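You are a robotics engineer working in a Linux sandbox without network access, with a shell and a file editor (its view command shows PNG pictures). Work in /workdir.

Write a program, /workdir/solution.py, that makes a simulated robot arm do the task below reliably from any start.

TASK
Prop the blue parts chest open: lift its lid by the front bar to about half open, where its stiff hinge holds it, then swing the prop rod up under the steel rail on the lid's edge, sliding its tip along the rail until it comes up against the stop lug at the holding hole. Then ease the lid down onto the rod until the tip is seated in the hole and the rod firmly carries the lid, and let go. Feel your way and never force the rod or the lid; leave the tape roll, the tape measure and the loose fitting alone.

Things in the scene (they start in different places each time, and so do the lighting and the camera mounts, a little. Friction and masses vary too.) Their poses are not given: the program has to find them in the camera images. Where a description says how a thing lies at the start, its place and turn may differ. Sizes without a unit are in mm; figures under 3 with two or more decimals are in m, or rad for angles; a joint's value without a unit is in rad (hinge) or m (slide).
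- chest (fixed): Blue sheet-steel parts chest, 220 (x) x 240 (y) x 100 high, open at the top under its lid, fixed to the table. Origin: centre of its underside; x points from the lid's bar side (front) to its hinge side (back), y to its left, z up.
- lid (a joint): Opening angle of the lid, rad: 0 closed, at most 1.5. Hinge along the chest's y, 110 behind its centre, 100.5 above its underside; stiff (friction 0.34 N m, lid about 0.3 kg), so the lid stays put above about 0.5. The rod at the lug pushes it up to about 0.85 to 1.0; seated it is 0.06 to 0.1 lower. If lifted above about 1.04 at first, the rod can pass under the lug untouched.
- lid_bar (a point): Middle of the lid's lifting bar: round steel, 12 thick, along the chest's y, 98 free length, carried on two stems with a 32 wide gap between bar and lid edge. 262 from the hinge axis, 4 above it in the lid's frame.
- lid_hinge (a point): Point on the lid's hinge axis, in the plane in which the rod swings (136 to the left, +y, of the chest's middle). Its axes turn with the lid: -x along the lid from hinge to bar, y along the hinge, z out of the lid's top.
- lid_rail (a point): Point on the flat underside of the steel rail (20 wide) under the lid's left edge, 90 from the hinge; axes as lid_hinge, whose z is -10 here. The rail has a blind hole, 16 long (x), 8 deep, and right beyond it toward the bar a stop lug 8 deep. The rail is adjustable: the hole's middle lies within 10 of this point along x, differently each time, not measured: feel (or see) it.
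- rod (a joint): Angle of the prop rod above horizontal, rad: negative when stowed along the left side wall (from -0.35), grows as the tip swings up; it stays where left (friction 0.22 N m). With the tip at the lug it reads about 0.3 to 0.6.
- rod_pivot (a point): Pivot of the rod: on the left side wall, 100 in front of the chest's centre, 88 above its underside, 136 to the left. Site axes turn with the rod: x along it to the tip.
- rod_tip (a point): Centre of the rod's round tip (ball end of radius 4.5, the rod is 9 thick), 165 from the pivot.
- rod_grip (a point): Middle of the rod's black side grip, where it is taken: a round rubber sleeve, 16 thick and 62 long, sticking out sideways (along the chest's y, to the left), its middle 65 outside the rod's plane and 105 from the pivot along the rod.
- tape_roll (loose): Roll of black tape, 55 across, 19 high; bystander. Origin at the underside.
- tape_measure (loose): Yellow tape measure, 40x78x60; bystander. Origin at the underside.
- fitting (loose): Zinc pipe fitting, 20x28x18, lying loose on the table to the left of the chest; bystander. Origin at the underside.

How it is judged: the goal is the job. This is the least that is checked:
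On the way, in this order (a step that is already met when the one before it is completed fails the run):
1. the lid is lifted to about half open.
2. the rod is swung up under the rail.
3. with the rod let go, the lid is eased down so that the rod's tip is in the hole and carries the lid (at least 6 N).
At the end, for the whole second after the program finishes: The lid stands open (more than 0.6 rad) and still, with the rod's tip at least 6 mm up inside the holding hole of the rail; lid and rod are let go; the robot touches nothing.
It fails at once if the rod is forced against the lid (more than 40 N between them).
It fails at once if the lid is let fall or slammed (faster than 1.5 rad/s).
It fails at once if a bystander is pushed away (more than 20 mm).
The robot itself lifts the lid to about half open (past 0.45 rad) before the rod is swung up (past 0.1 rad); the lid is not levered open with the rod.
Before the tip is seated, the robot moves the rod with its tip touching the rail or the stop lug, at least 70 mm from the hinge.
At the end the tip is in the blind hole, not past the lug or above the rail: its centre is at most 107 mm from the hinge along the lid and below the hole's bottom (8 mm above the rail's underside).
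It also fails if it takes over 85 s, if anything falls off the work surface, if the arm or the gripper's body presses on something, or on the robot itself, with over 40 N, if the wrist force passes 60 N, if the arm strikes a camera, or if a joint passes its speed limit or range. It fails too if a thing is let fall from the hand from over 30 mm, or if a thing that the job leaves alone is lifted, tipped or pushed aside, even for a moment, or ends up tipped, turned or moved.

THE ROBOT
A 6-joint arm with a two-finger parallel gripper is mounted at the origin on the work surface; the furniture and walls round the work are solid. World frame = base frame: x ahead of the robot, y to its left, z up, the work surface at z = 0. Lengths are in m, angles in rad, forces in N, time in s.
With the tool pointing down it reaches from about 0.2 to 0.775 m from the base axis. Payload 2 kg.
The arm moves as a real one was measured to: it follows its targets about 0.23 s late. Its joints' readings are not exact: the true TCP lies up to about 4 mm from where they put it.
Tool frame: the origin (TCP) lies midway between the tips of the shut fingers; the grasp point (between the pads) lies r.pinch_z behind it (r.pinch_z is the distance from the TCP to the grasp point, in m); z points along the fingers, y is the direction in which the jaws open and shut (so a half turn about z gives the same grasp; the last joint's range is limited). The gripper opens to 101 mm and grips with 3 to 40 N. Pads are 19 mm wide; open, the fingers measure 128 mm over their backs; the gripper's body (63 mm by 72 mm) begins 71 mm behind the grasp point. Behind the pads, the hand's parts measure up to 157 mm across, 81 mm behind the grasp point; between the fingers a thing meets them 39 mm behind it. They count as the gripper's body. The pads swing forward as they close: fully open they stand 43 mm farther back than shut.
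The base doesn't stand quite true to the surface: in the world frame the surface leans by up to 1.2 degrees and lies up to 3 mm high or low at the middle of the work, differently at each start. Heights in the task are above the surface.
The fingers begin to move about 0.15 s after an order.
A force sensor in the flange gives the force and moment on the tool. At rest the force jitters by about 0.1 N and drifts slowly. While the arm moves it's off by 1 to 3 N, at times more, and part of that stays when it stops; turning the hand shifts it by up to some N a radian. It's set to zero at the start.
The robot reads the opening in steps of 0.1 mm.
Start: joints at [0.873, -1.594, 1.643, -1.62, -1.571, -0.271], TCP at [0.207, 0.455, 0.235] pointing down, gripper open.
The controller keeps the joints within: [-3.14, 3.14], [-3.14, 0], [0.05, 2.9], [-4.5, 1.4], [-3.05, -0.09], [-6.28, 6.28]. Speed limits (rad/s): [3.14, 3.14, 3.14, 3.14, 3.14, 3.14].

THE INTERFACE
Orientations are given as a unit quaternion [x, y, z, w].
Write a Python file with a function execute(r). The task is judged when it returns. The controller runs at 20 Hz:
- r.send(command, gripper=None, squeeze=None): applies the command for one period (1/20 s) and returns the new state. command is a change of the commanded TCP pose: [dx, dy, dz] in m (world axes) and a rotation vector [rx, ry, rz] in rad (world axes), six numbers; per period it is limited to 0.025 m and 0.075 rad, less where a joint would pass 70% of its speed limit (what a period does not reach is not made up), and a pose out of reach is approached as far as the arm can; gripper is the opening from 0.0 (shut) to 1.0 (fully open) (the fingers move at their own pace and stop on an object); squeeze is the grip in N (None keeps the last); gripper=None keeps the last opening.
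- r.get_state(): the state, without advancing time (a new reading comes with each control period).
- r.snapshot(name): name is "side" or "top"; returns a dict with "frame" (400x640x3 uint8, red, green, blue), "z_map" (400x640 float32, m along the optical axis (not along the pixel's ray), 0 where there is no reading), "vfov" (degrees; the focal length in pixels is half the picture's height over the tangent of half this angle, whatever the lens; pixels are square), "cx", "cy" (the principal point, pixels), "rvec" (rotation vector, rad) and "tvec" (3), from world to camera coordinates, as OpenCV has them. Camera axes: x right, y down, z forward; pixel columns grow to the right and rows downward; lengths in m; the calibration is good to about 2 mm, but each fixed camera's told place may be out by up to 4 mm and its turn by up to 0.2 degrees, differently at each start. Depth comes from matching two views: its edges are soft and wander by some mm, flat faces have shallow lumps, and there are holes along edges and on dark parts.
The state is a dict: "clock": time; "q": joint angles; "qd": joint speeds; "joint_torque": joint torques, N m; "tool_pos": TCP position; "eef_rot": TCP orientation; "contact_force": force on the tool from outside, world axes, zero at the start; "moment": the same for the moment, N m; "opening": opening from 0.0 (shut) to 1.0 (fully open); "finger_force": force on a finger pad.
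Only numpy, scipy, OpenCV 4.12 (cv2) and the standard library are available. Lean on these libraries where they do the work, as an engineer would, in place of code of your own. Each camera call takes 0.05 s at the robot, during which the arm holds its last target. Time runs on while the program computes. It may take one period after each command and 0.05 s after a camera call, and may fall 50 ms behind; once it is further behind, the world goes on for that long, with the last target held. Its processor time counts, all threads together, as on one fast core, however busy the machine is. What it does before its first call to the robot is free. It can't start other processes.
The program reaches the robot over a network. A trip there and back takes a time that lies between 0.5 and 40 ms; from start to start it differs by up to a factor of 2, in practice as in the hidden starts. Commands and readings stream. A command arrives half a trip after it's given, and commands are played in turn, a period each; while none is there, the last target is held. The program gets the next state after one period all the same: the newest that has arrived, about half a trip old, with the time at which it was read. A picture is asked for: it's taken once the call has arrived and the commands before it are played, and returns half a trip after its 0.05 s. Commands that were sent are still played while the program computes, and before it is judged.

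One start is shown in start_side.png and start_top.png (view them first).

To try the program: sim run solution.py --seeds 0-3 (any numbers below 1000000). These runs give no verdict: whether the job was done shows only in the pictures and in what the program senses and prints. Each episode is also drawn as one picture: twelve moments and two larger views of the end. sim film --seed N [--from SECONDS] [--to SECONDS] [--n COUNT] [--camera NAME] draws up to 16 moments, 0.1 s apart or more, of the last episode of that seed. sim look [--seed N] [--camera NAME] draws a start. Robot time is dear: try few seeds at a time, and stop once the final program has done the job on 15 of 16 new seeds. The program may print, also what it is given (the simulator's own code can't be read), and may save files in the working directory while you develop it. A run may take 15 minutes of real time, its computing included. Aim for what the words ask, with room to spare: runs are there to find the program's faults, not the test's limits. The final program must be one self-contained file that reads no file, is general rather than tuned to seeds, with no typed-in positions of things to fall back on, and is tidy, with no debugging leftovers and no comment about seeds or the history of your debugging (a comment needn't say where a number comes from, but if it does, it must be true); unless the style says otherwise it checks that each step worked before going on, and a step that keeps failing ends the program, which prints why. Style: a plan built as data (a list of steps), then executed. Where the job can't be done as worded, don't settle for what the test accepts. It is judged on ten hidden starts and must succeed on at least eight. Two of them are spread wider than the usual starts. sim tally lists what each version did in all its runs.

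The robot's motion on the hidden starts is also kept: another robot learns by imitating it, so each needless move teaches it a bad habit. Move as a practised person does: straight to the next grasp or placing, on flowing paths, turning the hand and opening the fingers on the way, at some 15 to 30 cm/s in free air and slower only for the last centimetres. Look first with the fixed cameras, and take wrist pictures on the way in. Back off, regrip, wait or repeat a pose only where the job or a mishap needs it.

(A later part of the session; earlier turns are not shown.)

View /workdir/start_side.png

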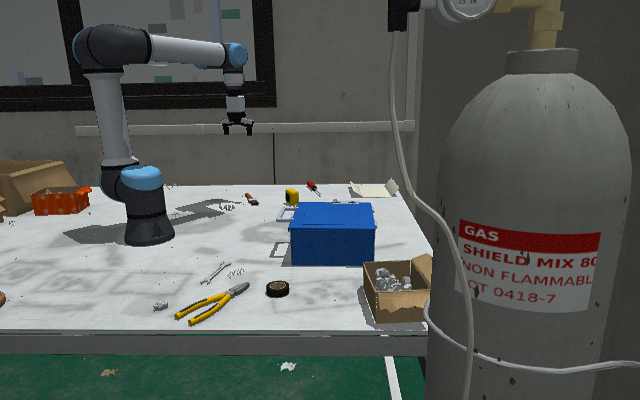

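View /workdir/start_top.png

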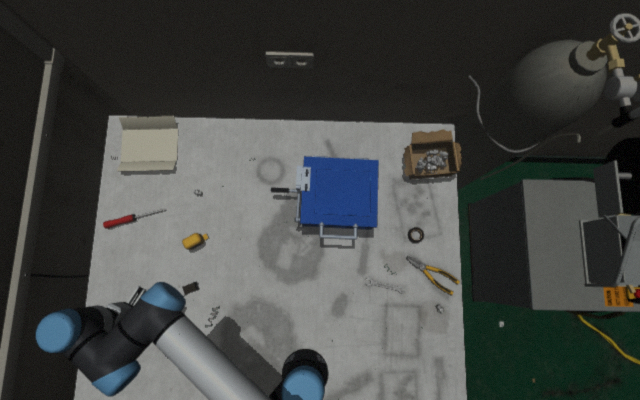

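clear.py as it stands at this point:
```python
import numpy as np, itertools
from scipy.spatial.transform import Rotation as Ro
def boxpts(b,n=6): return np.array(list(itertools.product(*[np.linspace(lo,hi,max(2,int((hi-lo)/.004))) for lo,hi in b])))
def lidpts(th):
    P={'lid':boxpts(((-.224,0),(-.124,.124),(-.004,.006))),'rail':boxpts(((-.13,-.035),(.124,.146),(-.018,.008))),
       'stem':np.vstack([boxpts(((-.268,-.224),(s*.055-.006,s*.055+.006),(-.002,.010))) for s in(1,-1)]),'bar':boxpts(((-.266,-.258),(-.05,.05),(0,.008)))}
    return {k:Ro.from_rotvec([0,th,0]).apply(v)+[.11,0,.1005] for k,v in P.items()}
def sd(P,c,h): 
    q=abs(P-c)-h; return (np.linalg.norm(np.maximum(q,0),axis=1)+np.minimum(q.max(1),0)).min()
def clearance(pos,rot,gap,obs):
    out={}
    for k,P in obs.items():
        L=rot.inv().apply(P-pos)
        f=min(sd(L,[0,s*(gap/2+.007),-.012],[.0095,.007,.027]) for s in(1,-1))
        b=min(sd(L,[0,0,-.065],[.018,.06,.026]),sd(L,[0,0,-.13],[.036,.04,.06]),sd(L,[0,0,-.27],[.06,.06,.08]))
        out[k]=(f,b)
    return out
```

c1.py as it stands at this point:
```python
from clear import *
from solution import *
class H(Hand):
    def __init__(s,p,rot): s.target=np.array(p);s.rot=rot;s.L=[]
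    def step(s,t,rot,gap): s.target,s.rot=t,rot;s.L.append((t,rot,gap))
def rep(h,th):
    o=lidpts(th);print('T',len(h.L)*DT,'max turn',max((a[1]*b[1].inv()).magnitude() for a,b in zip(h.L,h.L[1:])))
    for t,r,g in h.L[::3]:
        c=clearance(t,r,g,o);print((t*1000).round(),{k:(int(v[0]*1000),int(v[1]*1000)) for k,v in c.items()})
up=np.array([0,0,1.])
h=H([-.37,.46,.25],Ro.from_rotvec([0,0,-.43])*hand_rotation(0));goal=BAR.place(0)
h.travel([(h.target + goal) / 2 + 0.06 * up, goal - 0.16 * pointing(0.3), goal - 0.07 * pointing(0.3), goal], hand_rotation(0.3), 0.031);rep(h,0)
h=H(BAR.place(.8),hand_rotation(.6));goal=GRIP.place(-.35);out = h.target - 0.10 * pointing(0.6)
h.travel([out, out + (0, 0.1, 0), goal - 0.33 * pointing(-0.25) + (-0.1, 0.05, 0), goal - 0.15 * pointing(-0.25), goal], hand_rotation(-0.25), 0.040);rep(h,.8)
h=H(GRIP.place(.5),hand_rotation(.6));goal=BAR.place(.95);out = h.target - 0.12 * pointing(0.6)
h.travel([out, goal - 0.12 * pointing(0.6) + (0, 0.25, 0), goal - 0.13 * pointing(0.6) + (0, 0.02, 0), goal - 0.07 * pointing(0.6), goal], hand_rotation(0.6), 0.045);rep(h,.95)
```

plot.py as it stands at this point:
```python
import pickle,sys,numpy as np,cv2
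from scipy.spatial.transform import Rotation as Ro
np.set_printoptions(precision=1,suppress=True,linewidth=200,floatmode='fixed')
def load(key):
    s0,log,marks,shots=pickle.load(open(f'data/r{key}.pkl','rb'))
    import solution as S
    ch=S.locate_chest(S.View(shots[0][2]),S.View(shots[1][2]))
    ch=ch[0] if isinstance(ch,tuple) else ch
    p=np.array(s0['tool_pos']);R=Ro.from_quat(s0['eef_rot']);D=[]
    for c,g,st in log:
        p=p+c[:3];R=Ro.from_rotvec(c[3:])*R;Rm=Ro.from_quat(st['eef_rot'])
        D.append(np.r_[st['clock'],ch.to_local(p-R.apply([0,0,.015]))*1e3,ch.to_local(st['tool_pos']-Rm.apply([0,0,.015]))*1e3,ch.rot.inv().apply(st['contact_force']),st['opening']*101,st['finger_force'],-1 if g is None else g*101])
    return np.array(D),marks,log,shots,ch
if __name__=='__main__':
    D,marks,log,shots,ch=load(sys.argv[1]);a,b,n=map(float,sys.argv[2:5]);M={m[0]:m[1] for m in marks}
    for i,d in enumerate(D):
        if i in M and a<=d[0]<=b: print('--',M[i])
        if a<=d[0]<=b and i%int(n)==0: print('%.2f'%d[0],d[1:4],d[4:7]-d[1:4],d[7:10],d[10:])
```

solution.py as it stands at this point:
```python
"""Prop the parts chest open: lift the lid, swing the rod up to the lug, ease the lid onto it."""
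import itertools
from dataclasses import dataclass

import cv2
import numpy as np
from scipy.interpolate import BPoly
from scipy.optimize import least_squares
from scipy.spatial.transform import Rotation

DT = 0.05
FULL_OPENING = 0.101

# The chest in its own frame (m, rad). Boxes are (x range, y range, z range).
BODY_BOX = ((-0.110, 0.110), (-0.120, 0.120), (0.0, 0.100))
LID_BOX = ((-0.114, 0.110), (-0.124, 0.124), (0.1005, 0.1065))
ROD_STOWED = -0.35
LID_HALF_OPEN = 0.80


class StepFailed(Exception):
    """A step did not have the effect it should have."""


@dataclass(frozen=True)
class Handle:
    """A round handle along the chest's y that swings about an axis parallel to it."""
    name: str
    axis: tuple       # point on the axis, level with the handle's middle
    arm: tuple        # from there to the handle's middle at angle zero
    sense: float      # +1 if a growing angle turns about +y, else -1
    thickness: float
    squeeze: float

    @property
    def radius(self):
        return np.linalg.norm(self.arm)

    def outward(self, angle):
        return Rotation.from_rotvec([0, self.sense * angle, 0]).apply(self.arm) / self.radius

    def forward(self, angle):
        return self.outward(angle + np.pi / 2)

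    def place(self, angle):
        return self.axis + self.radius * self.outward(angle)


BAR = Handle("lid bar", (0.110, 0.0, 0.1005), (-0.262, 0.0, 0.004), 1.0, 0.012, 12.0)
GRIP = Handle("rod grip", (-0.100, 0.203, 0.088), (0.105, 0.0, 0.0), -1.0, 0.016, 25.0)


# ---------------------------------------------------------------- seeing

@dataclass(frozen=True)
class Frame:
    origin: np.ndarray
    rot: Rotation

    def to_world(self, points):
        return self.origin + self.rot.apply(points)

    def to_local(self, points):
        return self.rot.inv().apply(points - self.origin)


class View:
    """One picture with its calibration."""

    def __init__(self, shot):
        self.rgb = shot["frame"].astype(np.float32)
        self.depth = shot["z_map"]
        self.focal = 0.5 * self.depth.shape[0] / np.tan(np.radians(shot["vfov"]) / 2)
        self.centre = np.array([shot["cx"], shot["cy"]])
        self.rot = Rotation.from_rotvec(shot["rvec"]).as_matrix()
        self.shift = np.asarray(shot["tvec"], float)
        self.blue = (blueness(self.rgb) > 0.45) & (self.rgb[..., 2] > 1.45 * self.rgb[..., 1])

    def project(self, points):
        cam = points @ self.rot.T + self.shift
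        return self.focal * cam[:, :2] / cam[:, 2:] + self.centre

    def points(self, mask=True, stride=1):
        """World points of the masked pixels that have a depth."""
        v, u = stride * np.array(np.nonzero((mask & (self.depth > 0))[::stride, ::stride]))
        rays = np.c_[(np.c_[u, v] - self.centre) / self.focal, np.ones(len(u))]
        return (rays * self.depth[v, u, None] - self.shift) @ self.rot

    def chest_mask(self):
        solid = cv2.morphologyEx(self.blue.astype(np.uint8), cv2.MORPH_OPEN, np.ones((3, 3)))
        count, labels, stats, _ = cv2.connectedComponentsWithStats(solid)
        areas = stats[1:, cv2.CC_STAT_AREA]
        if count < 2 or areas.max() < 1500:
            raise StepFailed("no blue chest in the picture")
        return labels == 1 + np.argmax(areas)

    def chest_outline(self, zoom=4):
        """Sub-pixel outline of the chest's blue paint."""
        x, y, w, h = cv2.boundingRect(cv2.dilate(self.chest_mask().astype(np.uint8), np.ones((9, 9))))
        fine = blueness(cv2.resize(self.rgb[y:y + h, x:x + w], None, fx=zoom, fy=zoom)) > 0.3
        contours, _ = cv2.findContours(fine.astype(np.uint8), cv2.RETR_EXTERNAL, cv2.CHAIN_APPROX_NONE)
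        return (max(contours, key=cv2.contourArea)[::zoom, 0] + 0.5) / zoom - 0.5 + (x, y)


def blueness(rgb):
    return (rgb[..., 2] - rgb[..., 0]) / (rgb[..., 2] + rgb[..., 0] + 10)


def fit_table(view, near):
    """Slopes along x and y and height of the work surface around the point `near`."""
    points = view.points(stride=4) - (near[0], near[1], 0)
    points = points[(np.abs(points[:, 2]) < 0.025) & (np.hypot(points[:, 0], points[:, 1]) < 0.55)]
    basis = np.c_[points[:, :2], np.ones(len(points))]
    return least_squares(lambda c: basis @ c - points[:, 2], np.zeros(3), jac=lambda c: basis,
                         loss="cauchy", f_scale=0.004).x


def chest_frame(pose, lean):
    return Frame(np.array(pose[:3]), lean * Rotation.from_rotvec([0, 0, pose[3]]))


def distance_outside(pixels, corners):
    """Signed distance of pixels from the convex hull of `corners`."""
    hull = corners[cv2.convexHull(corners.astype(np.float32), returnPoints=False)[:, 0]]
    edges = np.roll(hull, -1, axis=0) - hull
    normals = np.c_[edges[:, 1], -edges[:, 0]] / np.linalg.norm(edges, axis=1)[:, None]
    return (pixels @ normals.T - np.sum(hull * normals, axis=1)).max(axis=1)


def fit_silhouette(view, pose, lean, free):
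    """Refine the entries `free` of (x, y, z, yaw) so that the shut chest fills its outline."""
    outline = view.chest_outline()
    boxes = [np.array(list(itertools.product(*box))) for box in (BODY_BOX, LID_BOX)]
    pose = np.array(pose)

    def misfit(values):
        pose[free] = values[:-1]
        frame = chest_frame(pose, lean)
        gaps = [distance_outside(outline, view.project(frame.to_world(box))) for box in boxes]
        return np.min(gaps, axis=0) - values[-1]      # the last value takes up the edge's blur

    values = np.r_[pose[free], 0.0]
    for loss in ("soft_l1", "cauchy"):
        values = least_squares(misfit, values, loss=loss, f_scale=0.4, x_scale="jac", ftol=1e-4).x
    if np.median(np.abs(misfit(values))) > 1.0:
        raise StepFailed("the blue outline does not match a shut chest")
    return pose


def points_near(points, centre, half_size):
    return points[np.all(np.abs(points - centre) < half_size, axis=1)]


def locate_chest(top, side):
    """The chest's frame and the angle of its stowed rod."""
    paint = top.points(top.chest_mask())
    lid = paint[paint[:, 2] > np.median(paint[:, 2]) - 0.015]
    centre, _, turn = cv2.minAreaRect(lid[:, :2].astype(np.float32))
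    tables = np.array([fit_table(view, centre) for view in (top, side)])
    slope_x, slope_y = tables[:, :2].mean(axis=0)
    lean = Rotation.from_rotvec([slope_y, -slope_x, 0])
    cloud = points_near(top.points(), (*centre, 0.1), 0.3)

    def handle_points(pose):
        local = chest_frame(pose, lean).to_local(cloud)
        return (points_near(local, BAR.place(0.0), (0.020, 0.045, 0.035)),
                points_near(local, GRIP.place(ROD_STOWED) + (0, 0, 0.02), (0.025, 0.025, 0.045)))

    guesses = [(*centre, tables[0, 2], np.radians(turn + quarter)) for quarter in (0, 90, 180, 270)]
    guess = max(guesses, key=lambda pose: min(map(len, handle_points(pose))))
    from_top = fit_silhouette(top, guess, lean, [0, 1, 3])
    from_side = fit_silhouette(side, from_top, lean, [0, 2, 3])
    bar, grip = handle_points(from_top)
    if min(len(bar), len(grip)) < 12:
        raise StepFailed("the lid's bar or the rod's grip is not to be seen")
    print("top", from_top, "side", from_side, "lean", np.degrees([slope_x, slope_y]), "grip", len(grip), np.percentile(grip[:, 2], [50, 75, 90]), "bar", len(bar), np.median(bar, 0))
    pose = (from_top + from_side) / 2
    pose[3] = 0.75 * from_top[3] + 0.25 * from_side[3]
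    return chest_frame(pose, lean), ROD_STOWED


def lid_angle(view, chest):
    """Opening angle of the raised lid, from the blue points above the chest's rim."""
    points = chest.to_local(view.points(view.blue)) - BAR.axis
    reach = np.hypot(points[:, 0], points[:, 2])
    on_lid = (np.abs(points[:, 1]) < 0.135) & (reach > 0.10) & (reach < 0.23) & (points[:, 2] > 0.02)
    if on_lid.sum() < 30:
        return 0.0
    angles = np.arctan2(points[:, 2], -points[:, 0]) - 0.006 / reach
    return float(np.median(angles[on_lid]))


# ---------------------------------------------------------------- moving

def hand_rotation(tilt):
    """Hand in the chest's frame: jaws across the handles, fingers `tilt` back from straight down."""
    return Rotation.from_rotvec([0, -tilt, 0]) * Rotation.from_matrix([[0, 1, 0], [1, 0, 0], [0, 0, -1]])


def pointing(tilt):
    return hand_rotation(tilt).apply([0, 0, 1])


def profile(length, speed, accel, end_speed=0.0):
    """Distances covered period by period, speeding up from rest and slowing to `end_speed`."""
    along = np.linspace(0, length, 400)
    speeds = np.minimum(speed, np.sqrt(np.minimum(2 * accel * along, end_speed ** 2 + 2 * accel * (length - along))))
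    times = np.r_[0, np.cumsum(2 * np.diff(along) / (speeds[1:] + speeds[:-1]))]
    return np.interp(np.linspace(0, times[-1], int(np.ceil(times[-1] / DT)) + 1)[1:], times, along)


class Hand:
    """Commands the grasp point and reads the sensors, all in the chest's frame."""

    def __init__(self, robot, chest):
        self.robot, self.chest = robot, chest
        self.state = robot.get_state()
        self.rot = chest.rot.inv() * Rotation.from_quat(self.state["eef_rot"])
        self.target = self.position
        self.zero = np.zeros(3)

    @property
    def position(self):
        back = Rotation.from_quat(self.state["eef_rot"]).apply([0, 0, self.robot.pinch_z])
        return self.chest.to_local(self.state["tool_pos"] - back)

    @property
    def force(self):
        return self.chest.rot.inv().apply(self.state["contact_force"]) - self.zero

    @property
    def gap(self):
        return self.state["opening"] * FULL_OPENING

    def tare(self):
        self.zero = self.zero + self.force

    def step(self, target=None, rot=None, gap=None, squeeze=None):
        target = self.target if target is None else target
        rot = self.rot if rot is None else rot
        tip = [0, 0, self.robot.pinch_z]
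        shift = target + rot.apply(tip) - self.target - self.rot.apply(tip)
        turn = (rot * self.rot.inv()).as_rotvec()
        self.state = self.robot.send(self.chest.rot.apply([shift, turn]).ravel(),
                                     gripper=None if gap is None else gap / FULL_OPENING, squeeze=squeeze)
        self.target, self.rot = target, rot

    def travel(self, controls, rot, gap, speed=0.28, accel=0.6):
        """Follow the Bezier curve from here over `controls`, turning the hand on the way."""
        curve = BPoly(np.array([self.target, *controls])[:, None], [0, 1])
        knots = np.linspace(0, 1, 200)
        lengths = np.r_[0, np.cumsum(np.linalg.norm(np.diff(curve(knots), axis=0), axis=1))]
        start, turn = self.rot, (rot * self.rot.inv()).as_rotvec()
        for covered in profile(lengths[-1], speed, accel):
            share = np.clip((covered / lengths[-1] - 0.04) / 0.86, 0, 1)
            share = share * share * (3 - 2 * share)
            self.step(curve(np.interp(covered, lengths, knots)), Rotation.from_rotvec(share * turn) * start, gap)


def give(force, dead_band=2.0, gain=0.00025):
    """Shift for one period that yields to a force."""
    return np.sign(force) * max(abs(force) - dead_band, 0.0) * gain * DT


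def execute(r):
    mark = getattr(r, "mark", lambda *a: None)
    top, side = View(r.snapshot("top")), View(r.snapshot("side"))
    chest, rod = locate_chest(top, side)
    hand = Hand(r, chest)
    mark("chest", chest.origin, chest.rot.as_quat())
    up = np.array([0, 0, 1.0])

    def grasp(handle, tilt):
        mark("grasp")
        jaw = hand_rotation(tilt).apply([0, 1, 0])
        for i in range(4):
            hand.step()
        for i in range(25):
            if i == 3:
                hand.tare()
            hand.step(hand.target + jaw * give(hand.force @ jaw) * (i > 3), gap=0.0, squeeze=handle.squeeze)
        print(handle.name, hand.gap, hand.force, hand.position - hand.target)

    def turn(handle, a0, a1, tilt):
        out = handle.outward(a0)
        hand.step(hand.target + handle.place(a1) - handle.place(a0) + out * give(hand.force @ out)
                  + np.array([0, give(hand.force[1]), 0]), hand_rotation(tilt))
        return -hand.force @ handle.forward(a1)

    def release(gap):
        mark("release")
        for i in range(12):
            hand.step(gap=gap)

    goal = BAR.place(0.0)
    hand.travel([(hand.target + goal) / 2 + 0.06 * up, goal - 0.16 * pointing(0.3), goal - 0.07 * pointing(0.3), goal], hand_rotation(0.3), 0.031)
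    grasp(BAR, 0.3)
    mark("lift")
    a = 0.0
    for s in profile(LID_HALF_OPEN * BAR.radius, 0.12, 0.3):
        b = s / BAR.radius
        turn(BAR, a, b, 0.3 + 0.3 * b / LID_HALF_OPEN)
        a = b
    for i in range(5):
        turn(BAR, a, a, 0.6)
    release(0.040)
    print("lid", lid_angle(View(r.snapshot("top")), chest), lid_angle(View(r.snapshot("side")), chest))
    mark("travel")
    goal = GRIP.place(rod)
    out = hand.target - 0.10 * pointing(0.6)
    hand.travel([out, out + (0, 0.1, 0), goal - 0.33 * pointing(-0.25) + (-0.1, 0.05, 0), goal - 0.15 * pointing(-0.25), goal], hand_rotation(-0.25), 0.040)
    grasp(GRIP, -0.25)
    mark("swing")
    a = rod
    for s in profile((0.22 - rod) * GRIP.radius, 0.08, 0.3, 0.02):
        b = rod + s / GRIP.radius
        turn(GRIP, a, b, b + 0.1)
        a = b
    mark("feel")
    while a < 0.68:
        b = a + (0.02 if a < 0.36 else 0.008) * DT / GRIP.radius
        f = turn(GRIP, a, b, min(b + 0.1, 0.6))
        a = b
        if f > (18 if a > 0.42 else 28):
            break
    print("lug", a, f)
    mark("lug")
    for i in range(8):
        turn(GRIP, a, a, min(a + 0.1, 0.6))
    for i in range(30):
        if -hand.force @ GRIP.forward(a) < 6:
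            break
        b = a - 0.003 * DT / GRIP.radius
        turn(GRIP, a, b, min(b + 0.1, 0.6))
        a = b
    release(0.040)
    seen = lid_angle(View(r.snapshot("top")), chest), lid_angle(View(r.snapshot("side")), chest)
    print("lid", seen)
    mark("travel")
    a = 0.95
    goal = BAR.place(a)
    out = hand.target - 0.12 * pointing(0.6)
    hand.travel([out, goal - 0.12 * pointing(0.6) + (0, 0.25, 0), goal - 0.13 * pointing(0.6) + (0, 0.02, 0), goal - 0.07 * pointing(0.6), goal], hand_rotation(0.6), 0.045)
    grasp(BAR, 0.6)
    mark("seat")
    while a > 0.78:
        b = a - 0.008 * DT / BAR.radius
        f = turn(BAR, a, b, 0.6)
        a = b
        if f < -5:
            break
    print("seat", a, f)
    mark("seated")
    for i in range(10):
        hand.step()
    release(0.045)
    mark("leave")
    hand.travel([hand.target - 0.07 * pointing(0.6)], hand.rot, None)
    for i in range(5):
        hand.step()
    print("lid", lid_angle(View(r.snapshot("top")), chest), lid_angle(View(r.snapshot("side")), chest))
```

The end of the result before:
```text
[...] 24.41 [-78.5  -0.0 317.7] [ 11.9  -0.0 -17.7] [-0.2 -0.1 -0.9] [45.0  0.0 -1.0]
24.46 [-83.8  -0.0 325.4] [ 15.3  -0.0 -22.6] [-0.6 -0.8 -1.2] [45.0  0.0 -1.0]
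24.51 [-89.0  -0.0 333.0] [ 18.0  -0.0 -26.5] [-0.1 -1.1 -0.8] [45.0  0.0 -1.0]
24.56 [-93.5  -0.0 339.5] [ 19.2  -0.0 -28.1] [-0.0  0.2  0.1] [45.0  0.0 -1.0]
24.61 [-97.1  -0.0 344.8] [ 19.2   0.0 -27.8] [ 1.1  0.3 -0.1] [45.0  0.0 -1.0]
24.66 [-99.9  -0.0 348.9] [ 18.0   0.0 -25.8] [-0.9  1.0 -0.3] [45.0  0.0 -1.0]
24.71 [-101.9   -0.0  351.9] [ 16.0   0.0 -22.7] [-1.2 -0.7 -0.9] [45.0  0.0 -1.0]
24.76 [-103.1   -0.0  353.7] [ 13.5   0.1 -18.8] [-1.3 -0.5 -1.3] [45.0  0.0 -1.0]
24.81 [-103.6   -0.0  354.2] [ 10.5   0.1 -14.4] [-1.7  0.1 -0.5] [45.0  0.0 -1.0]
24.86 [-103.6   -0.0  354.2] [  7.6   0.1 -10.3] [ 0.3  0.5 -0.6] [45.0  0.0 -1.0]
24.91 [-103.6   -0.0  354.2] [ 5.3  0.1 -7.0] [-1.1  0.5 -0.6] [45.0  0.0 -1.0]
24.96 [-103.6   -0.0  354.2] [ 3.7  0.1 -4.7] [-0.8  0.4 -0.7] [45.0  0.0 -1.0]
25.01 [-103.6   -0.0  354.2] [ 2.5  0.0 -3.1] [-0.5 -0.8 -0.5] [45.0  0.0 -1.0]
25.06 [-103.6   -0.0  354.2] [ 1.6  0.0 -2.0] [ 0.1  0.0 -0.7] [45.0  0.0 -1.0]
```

```bash
cd /workdir; python3 - <<'E'
s=open('solution.py').read()
head=s[:s.index("# ---------------------------------------------------------------- moving")]
head=head.replace('''ROD_STOWED = -0.35
LID_HALF_OPEN = 0.80
''','''ROD_STOWED = -0.30
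''').replace("from dataclasses import dataclass\n","from dataclasses import dataclass, field\nfrom typing import Callable\n")
head=head.replace('''    def outward(self, angle):
        return Rotation.from_rotvec([0, self.sense * angle, 0]).apply(self.arm) / self.radius

    def forward(self, angle):
        return self.outward(angle + np.pi / 2)

    def place(self, angle):
        return self.axis + self.radius * self.outward(angle)
''','''    def turn(self, angle):
        return Rotation.from_rotvec([0, self.sense * angle, 0])

    def place(self, angle):
        return self.axis + self.turn(angle).apply(self.arm)

    def forward(self, angle):
        """Direction in which the handle moves as the angle grows."""
        return self.turn(angle + np.pi / 2).apply(self.arm) / self.radius
''')
tail='''# ---------------------------------------------------------------- moving

def hand_rotation(tilt):
    """Hand with its jaws across the handles, pointing down and by `tilt` toward the chest's back."""
    return Rotation.from_rotvec([0, -tilt, 0]) * Rotation.from_matrix([[0, 1, 0], [1, 0, 0], [0, 0, -1]])


def profile(length, speed, accel, end_speed=0.0):
    """Distances covered period by period, speeding up from rest and slowing to `end_speed`."""
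    along = np.linspace(0, length, 400)
    squares = np.minimum(2 * accel * along, end_speed ** 2 + 2 * accel * (length - along))
    speeds = np.minimum(speed, np.sqrt(squares))
    times = np.r_[0, np.cumsum(2 * np.diff(along) / (speeds[1:] + speeds[:-1]))]
    periods = int(np.ceil(times[-1] / DT))
    return np.interp(np.linspace(0, times[-1], periods + 1), times, along)


class Hand:
    """Commands the grasp point and reads the sensors, all in the chest's frame."""

    def __init__(self, robot, chest):
        self.robot, self.chest = robot, chest
        self.state = robot.get_state()
        self.rot = chest.rot.inv() * Rotation.from_quat(self.state["eef_rot"])
        self.target = self.position
        self.zero = np.zeros(3)

    @property
    def position(self):
        back = Rotation.from_quat(self.state["eef_rot"]).apply([0, 0, self.robot.pinch_z])
        return self.chest.to_local(self.state["tool_pos"] - back)

    @property
    def force(self):
        return self.chest.rot.inv().apply(self.state["contact_force"]) - self.zero

    @property
    def gap(self):
        return self.state["opening"] * FULL_OPENING

    def behind(self, distance):
        """The point `distance` back along the fingers."""
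        return self.target - self.rot.apply([0, 0, distance])

    def step(self, target=None, rot=None, gap=None, squeeze=None):
        """Command one period."""
        target = self.target if target is None else target
        rot = self.rot if rot is None else rot
        tip = [0, 0, self.robot.pinch_z]
        shift = target + rot.apply(tip) - self.target - self.rot.apply(tip)
        turn = (rot * self.rot.inv()).as_rotvec()
        self.state = self.robot.send(self.chest.rot.apply([shift, turn]).ravel(), squeeze=squeeze,
                                     gripper=None if gap is None else gap / FULL_OPENING)
        self.target, self.rot = target, rot

    def travel(self, controls, rot, gap=None):
        """Follow the Bezier curve from here over `controls`, turning the hand on the way."""
        curve = BPoly(np.array([self.target, *controls])[:, None], [0, 1])
        knots = np.linspace(0, 1, 200)
        lengths = np.r_[0, np.cumsum(np.linalg.norm(np.diff(curve(knots), axis=0), axis=1))]
        start, turn = self.rot, (rot * self.rot.inv()).as_rotvec()
        for covered in profile(lengths[-1], speed=0.28, accel=0.6)[1:]:
            share = np.clip((covered / lengths[-1] - 0.04) / 0.86, 0, 1)
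            self.step(curve(np.interp(covered, lengths, knots)),
                      Rotation.from_rotvec(share ** 2 * (3 - 2 * share) * turn) * start, gap)
            if np.linalg.norm(self.force) > 20.0 and covered > 0.03:
                raise StepFailed("the hand met something on its way")

    def halt(self):
        """Bring the target back to where the lagging arm is."""
        for target in np.linspace(self.target, self.position, 5)[1:]:
            self.step(target)


class Job:
    """What the steps share: the robot, the chest's frame and the angles of lid and rod."""

    def __init__(self, robot):
        self.robot = robot
        self.chest = self.hand = self.held = None
        self.angles = {BAR: 0.0, GRIP: ROD_STOWED}      # commanded while held, else as last known

    def look(self):
        return [View(self.robot.snapshot(name)) for name in ("top", "side")]

    def actual_angle(self):
        """Angle of the held handle; it trails the commanded one."""
        angle = self.angles[self.held]
        return angle + (self.hand.position - self.hand.target) @ self.held.forward(angle) / self.held.radius

    def swing(self, distance):
        """Carry the held handle `distance` along its arc in one period; return the force against it.

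        The hand turns with the handle, which so does not roll between the pads, and it yields
        to any force across the arc.
        """
        hand, handle = self.hand, self.held
        angle, change = self.angles[handle], distance / handle.radius
        forward = handle.forward(self.actual_angle())
        across = hand.force - forward * (hand.force @ forward)
        give = YIELD_RATE * DT * across * (1 - YIELD_FORCE / max(np.linalg.norm(across), YIELD_FORCE))
        hand.step(hand.target + give + handle.place(angle + change) - handle.place(angle),
                  handle.turn(change) * hand.rot)
        self.angles[handle] = angle + change
        if hand.gap < handle.thickness / 2:
            raise StepFailed(f"the {handle.name} slipped from the fingers")
        if np.linalg.norm(hand.force) > FORCE_LIMIT:
            self.stop_swing()
            raise StepFailed(f"the {handle.name} would have to be forced")
        return -hand.force @ forward

    def stop_swing(self):
        """Take back the lead that the target has on the lagging arm."""
        hand, handle = self.hand, self.held
        angle, actual = self.angles[handle], self.actual_angle()
        hand.step(hand.target + handle.place(actual) - handle.place(angle),
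                  handle.turn(actual - angle) * hand.rot)
        self.angles[handle] = actual


# ---------------------------------------------------------------- steps

def find_chest(job):
    job.chest, job.angles[GRIP] = locate_chest(*job.look())
    job.hand = Hand(job.robot, job.chest)


def reach(job, handle, tilt, gap, leave, enter, via=()):
    """Put the open fingers round a handle.

    The path leaves and enters along the fingers; `via` are control points, relative to the
    handle, that lead it round the lid.
    """
    hand, rot = job.hand, hand_rotation(tilt)
    goal = handle.place(job.angles[handle]) - rot.apply([0, 0, 0.002])
    lead_in = [goal - rot.apply([0, 0, share * enter]) for share in (1.0, 0.5, 0.0)]
    if np.linalg.norm(goal - hand.target) < 0.1:
        hand.travel([hand.behind(0.05), *lead_in[1:]], rot, gap)
    else:
        lead_out = [hand.behind(leave)] if leave else []
        hand.travel([*lead_out, *(goal + point for point in via), *lead_in], rot, gap)


def grasp(job, handle):
    """Close gently, centre the hand on the handle, then squeeze."""
    hand = job.hand
    jaw = hand.rot.apply([0, 1, 0])
    hand.step()
    unloaded = []
    for _ in range(5):
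        hand.step(gap=0.0, squeeze=5.0)
        unloaded.append(hand.force)
    hand.zero = hand.zero + np.mean(unloaded[-3:], axis=0)
    for _ in range(40):
        before = hand.gap
        hand.step()
        push, slack = hand.force @ jaw, hand.gap - handle.thickness
        if slack < -0.004:
            raise StepFailed(f"the fingers missed the {handle.name}")
        if slack < 0.001 and before - hand.gap < 0.001:
            hand.step(squeeze=handle.squeeze)
            job.held = handle
            return
        if abs(push) > 4.0 and before - hand.gap < 0.003:      # one finger has stalled on the handle
            off_centre = (hand.position - hand.target) @ jaw + np.sign(push) * max(slack, 0.0) / 2
            hand.target, start = hand.target, hand.target
            hand.step(start + off_centre * jaw)
    raise StepFailed(f"the fingers did not close on the {handle.name}")


def swing_to(job, angle, speed, end_speed=0.0):
    """Swing the held handle up to an angle."""
    length = (angle - job.angles[job.held]) * job.held.radius
    if length > 0.001:
        for distance in np.diff(profile(length, speed, 0.35, end_speed)):
            job.swing(distance)
    if not end_speed:
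        for _ in range(3):
            job.swing(0.0)


def slide_to_lug(job, earliest, latest):
    """Slide the rod's tip along the rail until the lug stops it.

    The tip first lifts the lid; from there the resistance only falls, most of all over the
    hole, so that a renewed rise is the lug.
    """
    loads, lowest = [], np.inf
    while job.angles[GRIP] < latest:
        speed = np.interp(job.angles[GRIP], [earliest, earliest + 0.05], [0.020, 0.008])
        loads.append(job.swing(speed * DT))
        if job.actual_angle() > earliest:
            lowest = min(lowest, np.mean(loads[-3:]))
        if loads[-1] > lowest + 6.0:
            job.stop_swing()
            return
    raise StepFailed("no lug was felt")


def seat_lid(job, load, least_drop, most_drop):
    """Ease the lid down until the rod has borne `load` at the bar for a moment."""
    start, borne = job.angles[BAR], []
    while len(borne) < 5 or min(borne[-5:]) < 0.85 * load:
        speed = 0.010 * np.clip(1 - borne[-1] / load, 0, 1) if borne else 0.010
        borne.append(-job.swing(-speed * DT))
        if start - job.angles[BAR] > most_drop or len(borne) > 10 / DT:
            raise StepFailed("the lid does not come to rest on the rod")
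    if start - job.actual_angle() < least_drop:
        raise StepFailed("the rod's tip stands on the rail, not in the hole")


def let_go(job):
    hand = job.hand
    clear = (job.held.thickness if job.held else hand.gap) + 0.006
    job.held = None
    for _ in range(20):
        hand.step(gap=OPEN_GAP)
        if hand.gap > min(clear, OPEN_GAP - 0.002):
            return
    raise StepFailed("the fingers do not open")


def check_lid(job, low, high):
    """Measure the lid's angle with both cameras."""
    seen = [lid_angle(view, job.chest) for view in job.look()]
    print("lid", np.round(seen, 3), "expected", round(job.angles[BAR], 3), "rod", round(job.angles[GRIP], 3))
    seen = [angle for angle in seen if angle is not None]
    job.angles[BAR] = float(np.mean(seen)) if seen else 0.0
    if not low < job.angles[BAR] < high:
        raise StepFailed(f"the lid stands at {job.angles[BAR]:.2f} rad, not between {low} and {high}")


def withdraw(job, distance):
    job.hand.travel([job.hand.behind(distance)], job.hand.rot)


# ---------------------------------------------------------------- plan

@dataclass(frozen=True)
class Step:
    name: str
    action: Callable
    retry_from: str
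    args: dict = field(default_factory=dict)


PLAN = [
    Step("find the chest", find_chest, "find the chest"),

    Step("reach the bar", reach, "reach the bar",
         dict(handle=BAR, tilt=0.55, gap=0.036, leave=0.0, enter=0.11)),
    Step("grasp the bar", grasp, "reach the bar", dict(handle=BAR)),
    Step("lift the lid half open", swing_to, "reach the bar", dict(angle=0.80, speed=0.14)),
    Step("let go of the lifted lid", let_go, "let go of the lifted lid"),
    Step("see that the lid stays up", check_lid, "reach the bar", dict(low=0.70, high=0.90)),

    Step("reach the rod", reach, "reach the rod",
         dict(handle=GRIP, tilt=-0.25, gap=OPEN_GAP, leave=0.09, enter=0.16,
              via=[(-0.04, -0.12, 0.32), (-0.02, 0.04, 0.30)])),
    Step("grasp the rod", grasp, "reach the rod", dict(handle=GRIP)),
    Step("swing the rod up", swing_to, "reach the rod", dict(angle=0.22, speed=0.09, end_speed=0.02)),
    Step("slide its tip to the lug", slide_to_lug, "reach the rod", dict(earliest=0.35, latest=0.68)),
    Step("let go of the rod", let_go, "let go of the rod"),
    Step("see that the rod raised the lid", check_lid, "reach the rod", dict(low=0.86, high=1.02)),

    Step("return to the bar", reach, "return to the bar",
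         dict(handle=BAR, tilt=0.60, gap=OPEN_GAP, leave=0.10, enter=0.09,
              via=[(-0.06, 0.24, 0.08)])),
    Step("grasp the bar again", grasp, "return to the bar", dict(handle=BAR)),
    Step("ease the lid onto the rod", seat_lid, "reach the rod",
         dict(load=5.5, least_drop=0.035, most_drop=0.16)),
    Step("let go of the propped lid", let_go, "let go of the propped lid"),
    Step("withdraw", withdraw, "withdraw", dict(distance=0.06)),
    Step("see that the lid stands", check_lid, "reach the rod", dict(low=0.76, high=0.96)),
]


def recover(job):
    """After a failed step: stop pushing and open the fingers."""
    if job.hand is not None:
        job.hand.halt()
        let_go(job)


def execute(r):
    job = Job(r)
    names = [step.name for step in PLAN]
    failures = dict.fromkeys(names, 0)
    index = 0
    while index < len(PLAN):
        step = PLAN[index]
        getattr(r, "mark", lambda *a: None)(step.name, dict((k.name, v) for k, v in job.angles.items()))
        try:
            step.action(job, **step.args)
            index += 1
        except StepFailed as reason:
            print(f"Step '{step.name}' failed: {reason}.")
            failures[step.name] += 1
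            recover(job)
            if failures[step.name] == MAX_TRIES:
                print(f"Giving up after {MAX_TRIES} tries.")
                return
            index = names.index(step.retry_from)
    print(f"The lid is propped open at {job.angles[BAR]:.2f} rad.")
'''
head=head.replace("FULL_OPENING = 0.101\n","""FULL_OPENING = 0.101
OPEN_GAP = 0.042
YIELD_FORCE = 1.5
YIELD_RATE = 0.00025
FORCE_LIMIT = 38.0
MAX_TRIES = 3
""").replace("        return 0.0\n    angles","        return None\n    angles")
open('solution.py','w').write(head+tail)
E
cat > c1.py <<'E'
from clear import *
from solution import *
class H(Hand):
    force=np.zeros(3)
    def __init__(s,p,rot): s.target=np.array(p);s.rot=rot;s.L=[]
    def step(s,t,rot,gap): s.target,s.rot=t,rot;s.L.append((t,rot,gap))
def rep(h,th):
    o=lidpts(th);print('T',len(h.L)*DT,'max turn',max((a[1]*b[1].inv()).magnitude() for a,b in zip(h.L,h.L[1:])))
    for t,r,g in h.L[::-3][::-1]:
        c=clearance(t,r,g,o);print((t*1000).round(),{k:(int(v[0]*1000),int(v[1]*1000)) for k,v in c.items()})
P={s.name:s for s in PLAN}
def go(name,p,rot,lid,rod):
    j=Job(None);j.hand=H(p,rot);j.angles={BAR:lid,GRIP:rod};print(name);reach(j,**P[name].args);rep(j.hand,lid)
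go('reach the bar',[-.37,.46,.25],Ro.from_rotvec([0,0,-.43])*hand_rotation(0),0,0)
go('reach the rod',BAR.place(.8),hand_rotation(-.25),.8,-.3)
go('return to the bar',GRIP.place(.5),hand_rotation(.55),.93,.5)
go('reach the rod',BAR.place(.9),hand_rotation(.6),.9,.4)
E
python3 c1.py
```

```text
reach the bar
T 2.45 max turn 0.030539930659003768
[-370.  459.  250.] {'lid': (409, 403), 'rail': (453, 444), 'stem': (437, 431), 'bar': (448, 442)}
[-366.  449.  249.] {'lid': (399, 393), 'rail': (444, 435), 'stem': (427, 421), 'bar': (437, 431)}
[-358.  426.  246.] {'lid': (376, 372), 'rail': (423, 415), 'stem': (403, 397), 'bar': (413, 408)}
[-345.  390.  242.] {'lid': (341, 340), 'rail': (391, 386), 'stem': (366, 363), 'bar': (377, 374)}
[-331.  351.  237.] {'lid': (303, 307), 'rail': (357, 356), 'stem': (326, 327), 'bar': (337, 338)}
[-317.  312.  232.] {'lid': (267, 276), 'rail': (325, 328), 'stem': (286, 293), 'bar': (297, 303)}
[-303.  273.  226.] {'lid': (232, 249), 'rail': (295, 304), 'stem': (248, 261), 'bar': (258, 271)}
[-288.  234.  220.] {'lid': (200, 225), 'rail': (268, 284), 'stem': (210, 232), 'bar': (220, 241)}
[-273.  195.  213.] {'lid': (171, 205), 'rail': (244, 266), 'stem': (174, 204), 'bar': (184, 212)}
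[-258.  157.  206.] {'lid': (147, 189), 'rail': (223, 250), 'stem': (140, 179), 'bar': (149, 186)}
[-242.  119.  197.] {'lid': (129, 176), 'rail': (205, 236), 'stem': (109, 157), 'bar': (116, 163)}
[-225.   82.  186.] {'lid': (111, 161), 'rail': (190, 222), 'stem': (84, 137), 'bar': (88, 140)}
[-207.   47.  172.] {'lid': (89, 142), 'rail': (179, 209), 'stem': (63, 116), 'bar': (66, 119)}
[-186.   16.  153.] {'lid': (62, 115), 'rail': (170, 195), 'stem': (45, 90), 'bar': (41, 92)}
[-167.    2.  129.] {'lid': (32, 86), 'rail': (160, 177), 'stem': (40, 66), 'bar': (17, 62)}
[-157.    0.  112.] {'lid': (11, 65), 'rail': (153, 164), 'stem': (39, 50), 'bar': (12, 42)}
[-153.    0.  106.] {'lid': (5, 59), 'rail': (150, 159), 'stem': (39, 45), 'bar': (12, 35)}
reach the rod
T 2.2 max turn 0.0
[-69.   0. 294.] {'lid': (6, 60), 'rail': (149, 160), 'stem': (39, 45), 'bar': (15, 36)}
[-65.   2. 309.] {'lid': (21, 75), 'rail': (154, 170), 'stem': (38, 57), 'bar': (15, 52)}
[-57.  14. 334.] {'lid': (47, 101), 'rail': (158, 183), 'stem': (37, 77), 'bar': (30, 78)}
[-46.  48. 352.] {'lid': (67, 121), 'rail': (151, 185), 'stem': (43, 95), 'bar': (45, 98)}
[-36.  88. 352.] {'lid': (70, 124), 'rail': (135, 176), 'stem': (47, 98), 'bar': (54, 102)}
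[-24. 126. 338.] {'lid': (62, 113), 'rail': (117, 162), 'stem': (64, 99), 'bar': (75, 107)}
[-13. 158. 314.] {'lid': (45, 94), 'rail': (91, 140), 'stem': (89, 102), 'bar': (100, 113)}
[ -1. 181. 281.] {'lid': (48, 74), 'rail': (63, 112), 'stem': (110, 108), 'bar': (124, 120)}
[  8. 195. 242.] {'lid': (61, 60), 'rail': (45, 82), 'stem': (125, 112), 'bar': (143, 123)}
[ 14. 202. 202.] {'lid': (68, 54), 'rail': (46, 54), 'stem': (136, 110), 'bar': (158, 129)}
[ 16. 204. 160.] {'lid': (70, 44), 'rail': (48, 36), 'stem': (149, 114), 'bar': (176, 134)}
[ 13. 204. 118.] {'lid': (70, 43), 'rail': (48, 21), 'stem': (167, 104), 'bar': (197, 117)}
[  7. 203.  85.] {'lid': (75, 43), 'rail': (49, 21), 'stem': (187, 90), 'bar': (217, 111)}
[  2. 203.  65.] {'lid': (83, 29), 'rail': (57, 21), 'stem': (200, 87), 'bar': (230, 110)}
[  1. 203.  59.] {'lid': (86, 25), 'rail': (60, 21), 'stem': (204, 87), 'bar': (234, 110)}
return to the bar
T 1.9500000000000002 max turn 0.0029455836796979393
[-11. 203. 144.] {'lid': (75, 46), 'rail': (50, 40), 'stem': (158, 85), 'bar': (186, 96)}
[-21. 204. 162.] {'lid': (74, 46), 'rail': (50, 50), 'stem': (149, 93), 'bar': (175, 103)}
[-35. 204. 192.] {'lid': (72, 45), 'rail': (50, 74), 'stem': (138, 107), 'bar': (159, 118)}
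[-50. 201. 230.] {'lid': (67, 58), 'rail': (68, 109), 'stem': (130, 103), 'bar': (143, 114)}
[-64. 191. 268.] {'lid': (57, 69), 'rail': (97, 145), 'stem': (120, 100), 'bar': (131, 111)}
[-74. 171. 303.] {'lid': (49, 90), 'rail': (126, 179), 'stem': (100, 101), 'bar': (111, 112)}
[-82. 142. 332.] {'lid': (60, 113), 'rail': (153, 207), 'stem': (73, 94), 'bar': (84, 103)}
[-85. 106. 352.] {'lid': (78, 131), 'rail': (171, 225), 'stem': (49, 91), 'bar': (58, 97)}
[-83.  65. 360.] {'lid': (84, 137), 'rail': (184, 235), 'stem': (40, 93), 'bar': (43, 95)}
[-74.  26. 355.] {'lid': (76, 128), 'rail': (190, 236), 'stem': (36, 84), 'bar': (36, 86)}
[-59.   3. 336.] {'lid': (53, 105), 'rail': (182, 223), 'stem': (39, 66), 'bar': (19, 63)}
[-48.   0. 320.] {'lid': (35, 85), 'rail': (170, 208), 'stem': (42, 51), 'bar': (16, 43)}
[-45.   0. 315.] {'lid': (29, 78), 'rail': (165, 202), 'stem': (42, 46), 'bar': (16, 36)}
reach the rod
T 2.25 max turn 0.041771321605701794
[-53.   0. 314.] {'lid': (33, 83), 'rail': (168, 206), 'stem': (41, 49), 'bar': (16, 41)}
[-62.   3. 331.] {'lid': (50, 102), 'rail': (180, 221), 'stem': (38, 64), 'bar': (15, 60)}
[-67.  18. 359.] {'lid': (75, 128), 'rail': (194, 238), 'stem': (38, 85), 'bar': (33, 86)}
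[-63.  49. 385.] {'lid': (95, 149), 'rail': (200, 248), 'stem': (51, 105), 'bar': (53, 107)}
[-52.  86. 397.] {'lid': (103, 157), 'rail': (197, 248), 'stem': (61, 113), 'bar': (67, 117)}
[-37. 124. 394.] {'lid': (98, 152), 'rail': (185, 239), 'stem': (77, 118), 'bar': (86, 125)}
[-21. 158. 377.] {'lid': (83, 134), 'rail': (162, 216), 'stem': (95, 121), 'bar': (106, 130)}
[ -7. 182. 347.] {'lid': (69, 112), 'rail': (129, 181), 'stem': (112, 122), 'bar': (123, 132)}
[  4. 196. 310.] {'lid': (64, 88), 'rail': (94, 143), 'stem': (125, 119), 'bar': (136, 130)}
[ 10. 202. 270.] {'lid': (68, 69), 'rail': (63, 104), 'stem': (131, 113), 'bar': (144, 124)}
[ 12. 204. 229.] {'lid': (70, 52), 'rail': (48, 68), 'stem': (134, 109), 'bar': (151, 122)}
[  9. 204. 188.] {'lid': (70, 43), 'rail': (48, 41), 'stem': (139, 107), 'bar': (163, 124)}
[  3. 203. 156.] {'lid': (69, 43), 'rail': (47, 24), 'stem': (151, 99), 'bar': (177, 109)}
[ -1. 203. 137.] {'lid': (69, 43), 'rail': (47, 21), 'stem': (160, 91), 'bar': (188, 102)}
[ -3. 203. 131.] {'lid': (70, 43), 'rail': (47, 21), 'stem': (164, 89), 'bar': (191, 100)}
```

```bash
cd /workdir; cat > summ.py <<'E'
import sys,io,contextlib
from plot import *
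import solution as S
for key in sys.argv[1:]:
    with contextlib.redirect_stdout(io.StringIO()): D,marks,log,shots,ch=load(key)
    print('==',key,(ch.origin*1000).round(),np.degrees(ch.rot.as_euler('xyz')).round(1),'T',round(D[-1,0],1))
    for m,n in zip(marks,marks[1:]+[(len(D),)]):
        d=D[m[0]:n[0]]
        if len(d): print('  %-28s t=%5.2f dur=%.2f maxF=%5.1f endF=%s gap=%.1f pos=%s'%(m[1],d[0,0],d[-1,0]-d[0,0]+.05,np.linalg.norm(d[:,7:10],axis=1).max(),d[-1,7:10],d[-1,10],d[-1,4:7]))
E
cat solution.py wrap.py > dev.py; sim run dev.py --seeds 0-2 | tee out.txt;  python3 summ.py $(grep ' key ' out.txt | awk '{print $2}')
```

```text
seed 0: ran (18.98 s)
  peaks (forces smoothed over 0.04 s; joint_speed as a share of its limit): {'wrist_N': 16.95, 'joint_speed': 0.35}
  printed:
    top [ 0.5789 -0.0048  0.0071  5.9906] side [ 0.576  -0.0048  0.0034  6.    ] lean [-0.0906  0.6816] grip 62 [0.0546 0.0626 0.0659] bar 76 [-0.1523 -0.0022  0.0895]
    lid [0.805 0.774] expected 0.8 rod -0.3
    lid [0.925 0.889] expected 0.79 rod 0.452
    lid [0.86  0.825] expected 0.835 rod 0.452
    The lid is propped open at 0.84 rad.
    key 487
seed 1: ran (19.48 s, 0.05 s of it while the program computed)
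  peaks (forces smoothed over 0.04 s; joint_speed as a share of its limit): {'wrist_N': 17.86, 'joint_speed': 0.57}
  printed:
    top [ 0.6039 -0.0361 -0.0014  0.3139] side [ 0.6088 -0.0361 -0.0041  0.3095] lean [-1.017  -0.0883] grip 63 [0.0527 0.0609 0.0629] bar 60 [-0.1531 -0.0151  0.092 ]
    lid [0.799 0.775] expected 0.8 rod -0.3
    lid [0.891 0.878] expected 0.787 rod 0.479
    lid [0.82  0.809] expected 0.823 rod 0.479
    The lid is propped open at 0.81 rad.
    key 8110
seed 2: ran (20.71 s)
  peaks (forces smoothed over 0.04 s; joint_speed as a share of its limit): {'wrist_N': 20.5, 'joint_speed': 0.35}
  printed:
    top [ 0.5802 -0.0465  0.0035  6.0416] side [ 0.5753 -0.0465  0.0023  6.0582] lean [0.2333 0.9153] grip 60 [0.0527 0.0587 0.0617] bar 76 [-0.1537 -0.0016  0.0914]
    lid [0.787 0.794] expected 0.8 rod -0.3
    lid [0.941 0.929] expected 0.791 rod 0.54
    lid [0.875 0.866] expected 0.857 rod 0.54
    The lid is propped open at 0.87 rad.
    key 5326
seed 0 drawn, picture: /workdir/pics/film_8_0.png
seed 1 drawn, picture: /workdir/pics/film_8_1.png
seed 2 drawn, picture: /workdir/pics/film_8_2.png
3 run
== 487 [577.0  -5.0   5.0] [  0.6   0.3 -16.6] T 17.6
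  reach the bar                t= 0.17 dur=2.35 maxF=  3.5 endF=[-0.2  0.3 -0.7] gap=36.0 pos=[-163.8    3.2  121.4]
  grasp the bar                t= 2.52 dur=0.55 maxF= 16.0 endF=[-12.0  -1.0  10.4] gap=11.3 pos=[-153.1    0.1  106.7]
  lift the lid half open       t= 3.07 dur=2.05 maxF= 15.9 endF=[ 4.5  1.2 -8.6] gap=11.1 pos=[-72.6   0.1 288.9]
  let go of the lifted lid     t= 5.12 dur=0.25 maxF=  8.8 endF=[-1.1 -0.2 -0.0] gap=21.4 pos=[-70.6   0.0 291.4]
  reach the rod                t= 5.48 dur=2.20 maxF=  3.7 endF=[-1.4 -0.1 -0.4] gap=42.0 pos=[  5.6 203.3  78.8]
  grasp the rod                t= 7.68 dur=0.55 maxF=  6.1 endF=[5.3 0.9 0.9] gap=14.4 pos=[  1.7 203.0  59.4]
  swing the rod up             t= 8.23 dur=0.85 maxF=  8.9 endF=[-6.6 -2.9  0.5] gap=14.4 pos=[  4.8 203.2  97.9]
  slide its tip to the lug     t= 9.08 dur=2.10 maxF= 18.3 endF=[  8.4   3.2 -13.6] gap=14.4 pos=[ -6.8 203.3 135.1]
  let go of the rod            t=11.18 dur=0.25 maxF= 19.1 endF=[-0.8 -0.4 -0.7] gap=24.8 pos=[ -6.2 203.3 135.5]
  return to the bar            t=11.56 dur=1.95 maxF=  3.6 endF=[-0.6  0.3  0.5] gap=42.0 pos=[-59.0   6.1 325.0]
  grasp the bar again          t=13.51 dur=0.60 maxF=  8.2 endF=[-6.8  0.3  4.5] gap=11.3 pos=[-49.5   0.1 311.5]
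  ease the lid onto the rod    t=14.11 dur=2.60 maxF=  8.6 endF=[5.8 0.9 1.1] gap=11.1 pos=[-63.8   0.1 300.3]
  let go of the propped lid    t=16.71 dur=0.25 maxF=  6.2 endF=[ 0.4 -0.0 -0.3] gap=21.6 pos=[-64.3   0.1 299.5]
  withdraw                     t=16.96 dur=0.65 maxF=  2.7 endF=[-1.1  0.8 -2.4] gap=42.0 pos=[-90.7   0.2 333.3]
== 8110 [606.0 -36.0  -3.0] [ 0.2  1.0 17.9] T 18.1
  reach the bar                t= 0.22 dur=2.80 maxF=  5.3 endF=[-0.5  1.8  1.1] gap=36.0 pos=[-162.5    4.2  122.4]
  grasp the bar                t= 3.02 dur=0.60 maxF=  9.8 endF=[4.0 2.5 0.7] gap=11.1 pos=[-152.7    0.2  106.7]
  lift the lid half open       t= 3.62 dur=2.05 maxF= 11.2 endF=[ 3.5  4.9 -5.5] gap=11.1 pos=[-72.5   1.6 289.9]
  let go of the lifted lid     t= 5.67 dur=0.25 maxF=  7.4 endF=[ 2.8  1.6 -0.8] gap=21.4 pos=[-70.2   1.5 292.5]
  reach the rod                t= 6.04 dur=2.20 maxF=  4.6 endF=[ 2.8  3.0 -2.1] gap=42.0 pos=[  5.6 202.9  78.7]
  grasp the rod                t= 8.24 dur=0.55 maxF=  3.8 endF=[-1.6  1.5  2.7] gap=14.3 pos=[  0.4 203.0  59.1]
  swing the rod up             t= 8.79 dur=0.85 maxF=  4.2 endF=[-0.6  2.6 -0.4] gap=14.3 pos=[  4.4 202.9  98.8]
  slide its tip to the lug     t= 9.64 dur=2.40 maxF= 20.2 endF=[ 8.8 -0.4 -7.2] gap=14.3 pos=[ -7.2 202.6 138.6]
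  let go of the rod            t=12.04 dur=0.25 maxF= 15.8 endF=[0.4 1.6 1.4] gap=24.7 pos=[ -6.9 202.6 138.7]
  return to the bar            t=12.41 dur=1.95 maxF=  4.5 endF=[0.2 1.1 1.3] gap=42.0 pos=[-63.9   5.6 321.4]
  grasp the bar again          t=14.36 dur=0.60 maxF= 11.9 endF=[-7.7  4.9  7.7] gap=11.4 pos=[-54.2   0.1 307.8]
  ease the lid onto the rod    t=14.96 dur=2.25 maxF= 12.1 endF=[5.9 0.4 3.3] gap=11.3 pos=[-66.2  -0.0 298.1]
  let go of the propped lid    t=17.21 dur=0.25 maxF=  6.6 endF=[-0.2  1.7  1.1] gap=21.6 pos=[-66.7  -0.0 297.4]
  withdraw                     t=17.46 dur=0.65 maxF=  3.0 endF=[0.9 2.3 1.4] gap=42.0 pos=[-93.1  -0.5 331.3]
== 5326 [578.0 -46.0   3.0] [  0.9  -0.0 -13.6] T 19.3
  reach the bar                t= 0.17 dur=2.50 maxF=  3.0 endF=[-0.1 -0.6  0.7] gap=36.0 pos=[-163.6    3.4  121.7]
  grasp the bar                t= 2.67 dur=0.60 maxF= 11.3 endF=[3.4 0.7 0.5] gap=11.0 pos=[-152.6    0.1  106.8]
  lift the lid half open       t= 3.27 dur=2.05 maxF= 21.2 endF=[ 4.9  0.7 -7.9] gap=11.0 pos=[-70.2   0.7 288.7]
  let go of the lifted lid     t= 5.33 dur=0.25 maxF=  9.1 endF=[-0.8 -0.0 -0.4] gap=21.3 pos=[-68.1   0.7 291.1]
  reach the rod                t= 5.71 dur=2.20 maxF=  3.8 endF=[-1.2 -1.0 -0.4] gap=42.0 pos=[  5.6 203.2  78.7]
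  grasp the rod                t= 7.91 dur=0.70 maxF= 11.3 endF=[ 7.8  0.6 -1.0] gap=14.3 pos=[  3.2 202.9  59.0]
  swing the rod up             t= 8.61 dur=0.85 maxF= 10.2 endF=[-10.1  -0.2  -1.3] gap=14.3 pos=[  6.1 203.2  97.2]
  slide its tip to the lug     t= 9.46 dur=3.25 maxF= 16.5 endF=[  9.1   2.4 -11.5] gap=14.3 pos=[-10.8 203.5 142.3]
  let go of the rod            t=12.71 dur=0.25 maxF= 18.6 endF=[-0.4  0.1  0.5] gap=24.6 pos=[-10.2 203.5 142.8]
  return to the bar            t=13.08 dur=1.95 maxF=  3.2 endF=[-1.6 -0.8  0.7] gap=42.0 pos=[-53.1   5.9 329.2]
  grasp the bar again          t=15.03 dur=0.60 maxF=  8.6 endF=[-6.3  0.8  5.7] gap=11.3 pos=[-43.6   0.1 315.8]
  ease the lid onto the rod    t=15.63 dur=2.80 maxF=  9.2 endF=[5.7 0.5 2.9] gap=11.1 pos=[-59.3   0.1 304.1]
  let go of the propped lid    t=18.43 dur=0.25 maxF=  6.3 endF=[-0.4  0.5  0.8] gap=21.4 pos=[-59.8   0.0 303.4]
  withdraw                     t=18.68 dur=0.65 maxF=  1.2 endF=[-0.3 -0.3  0.9] gap=42.0 pos=[-86.4  -0.1 337.0]
```

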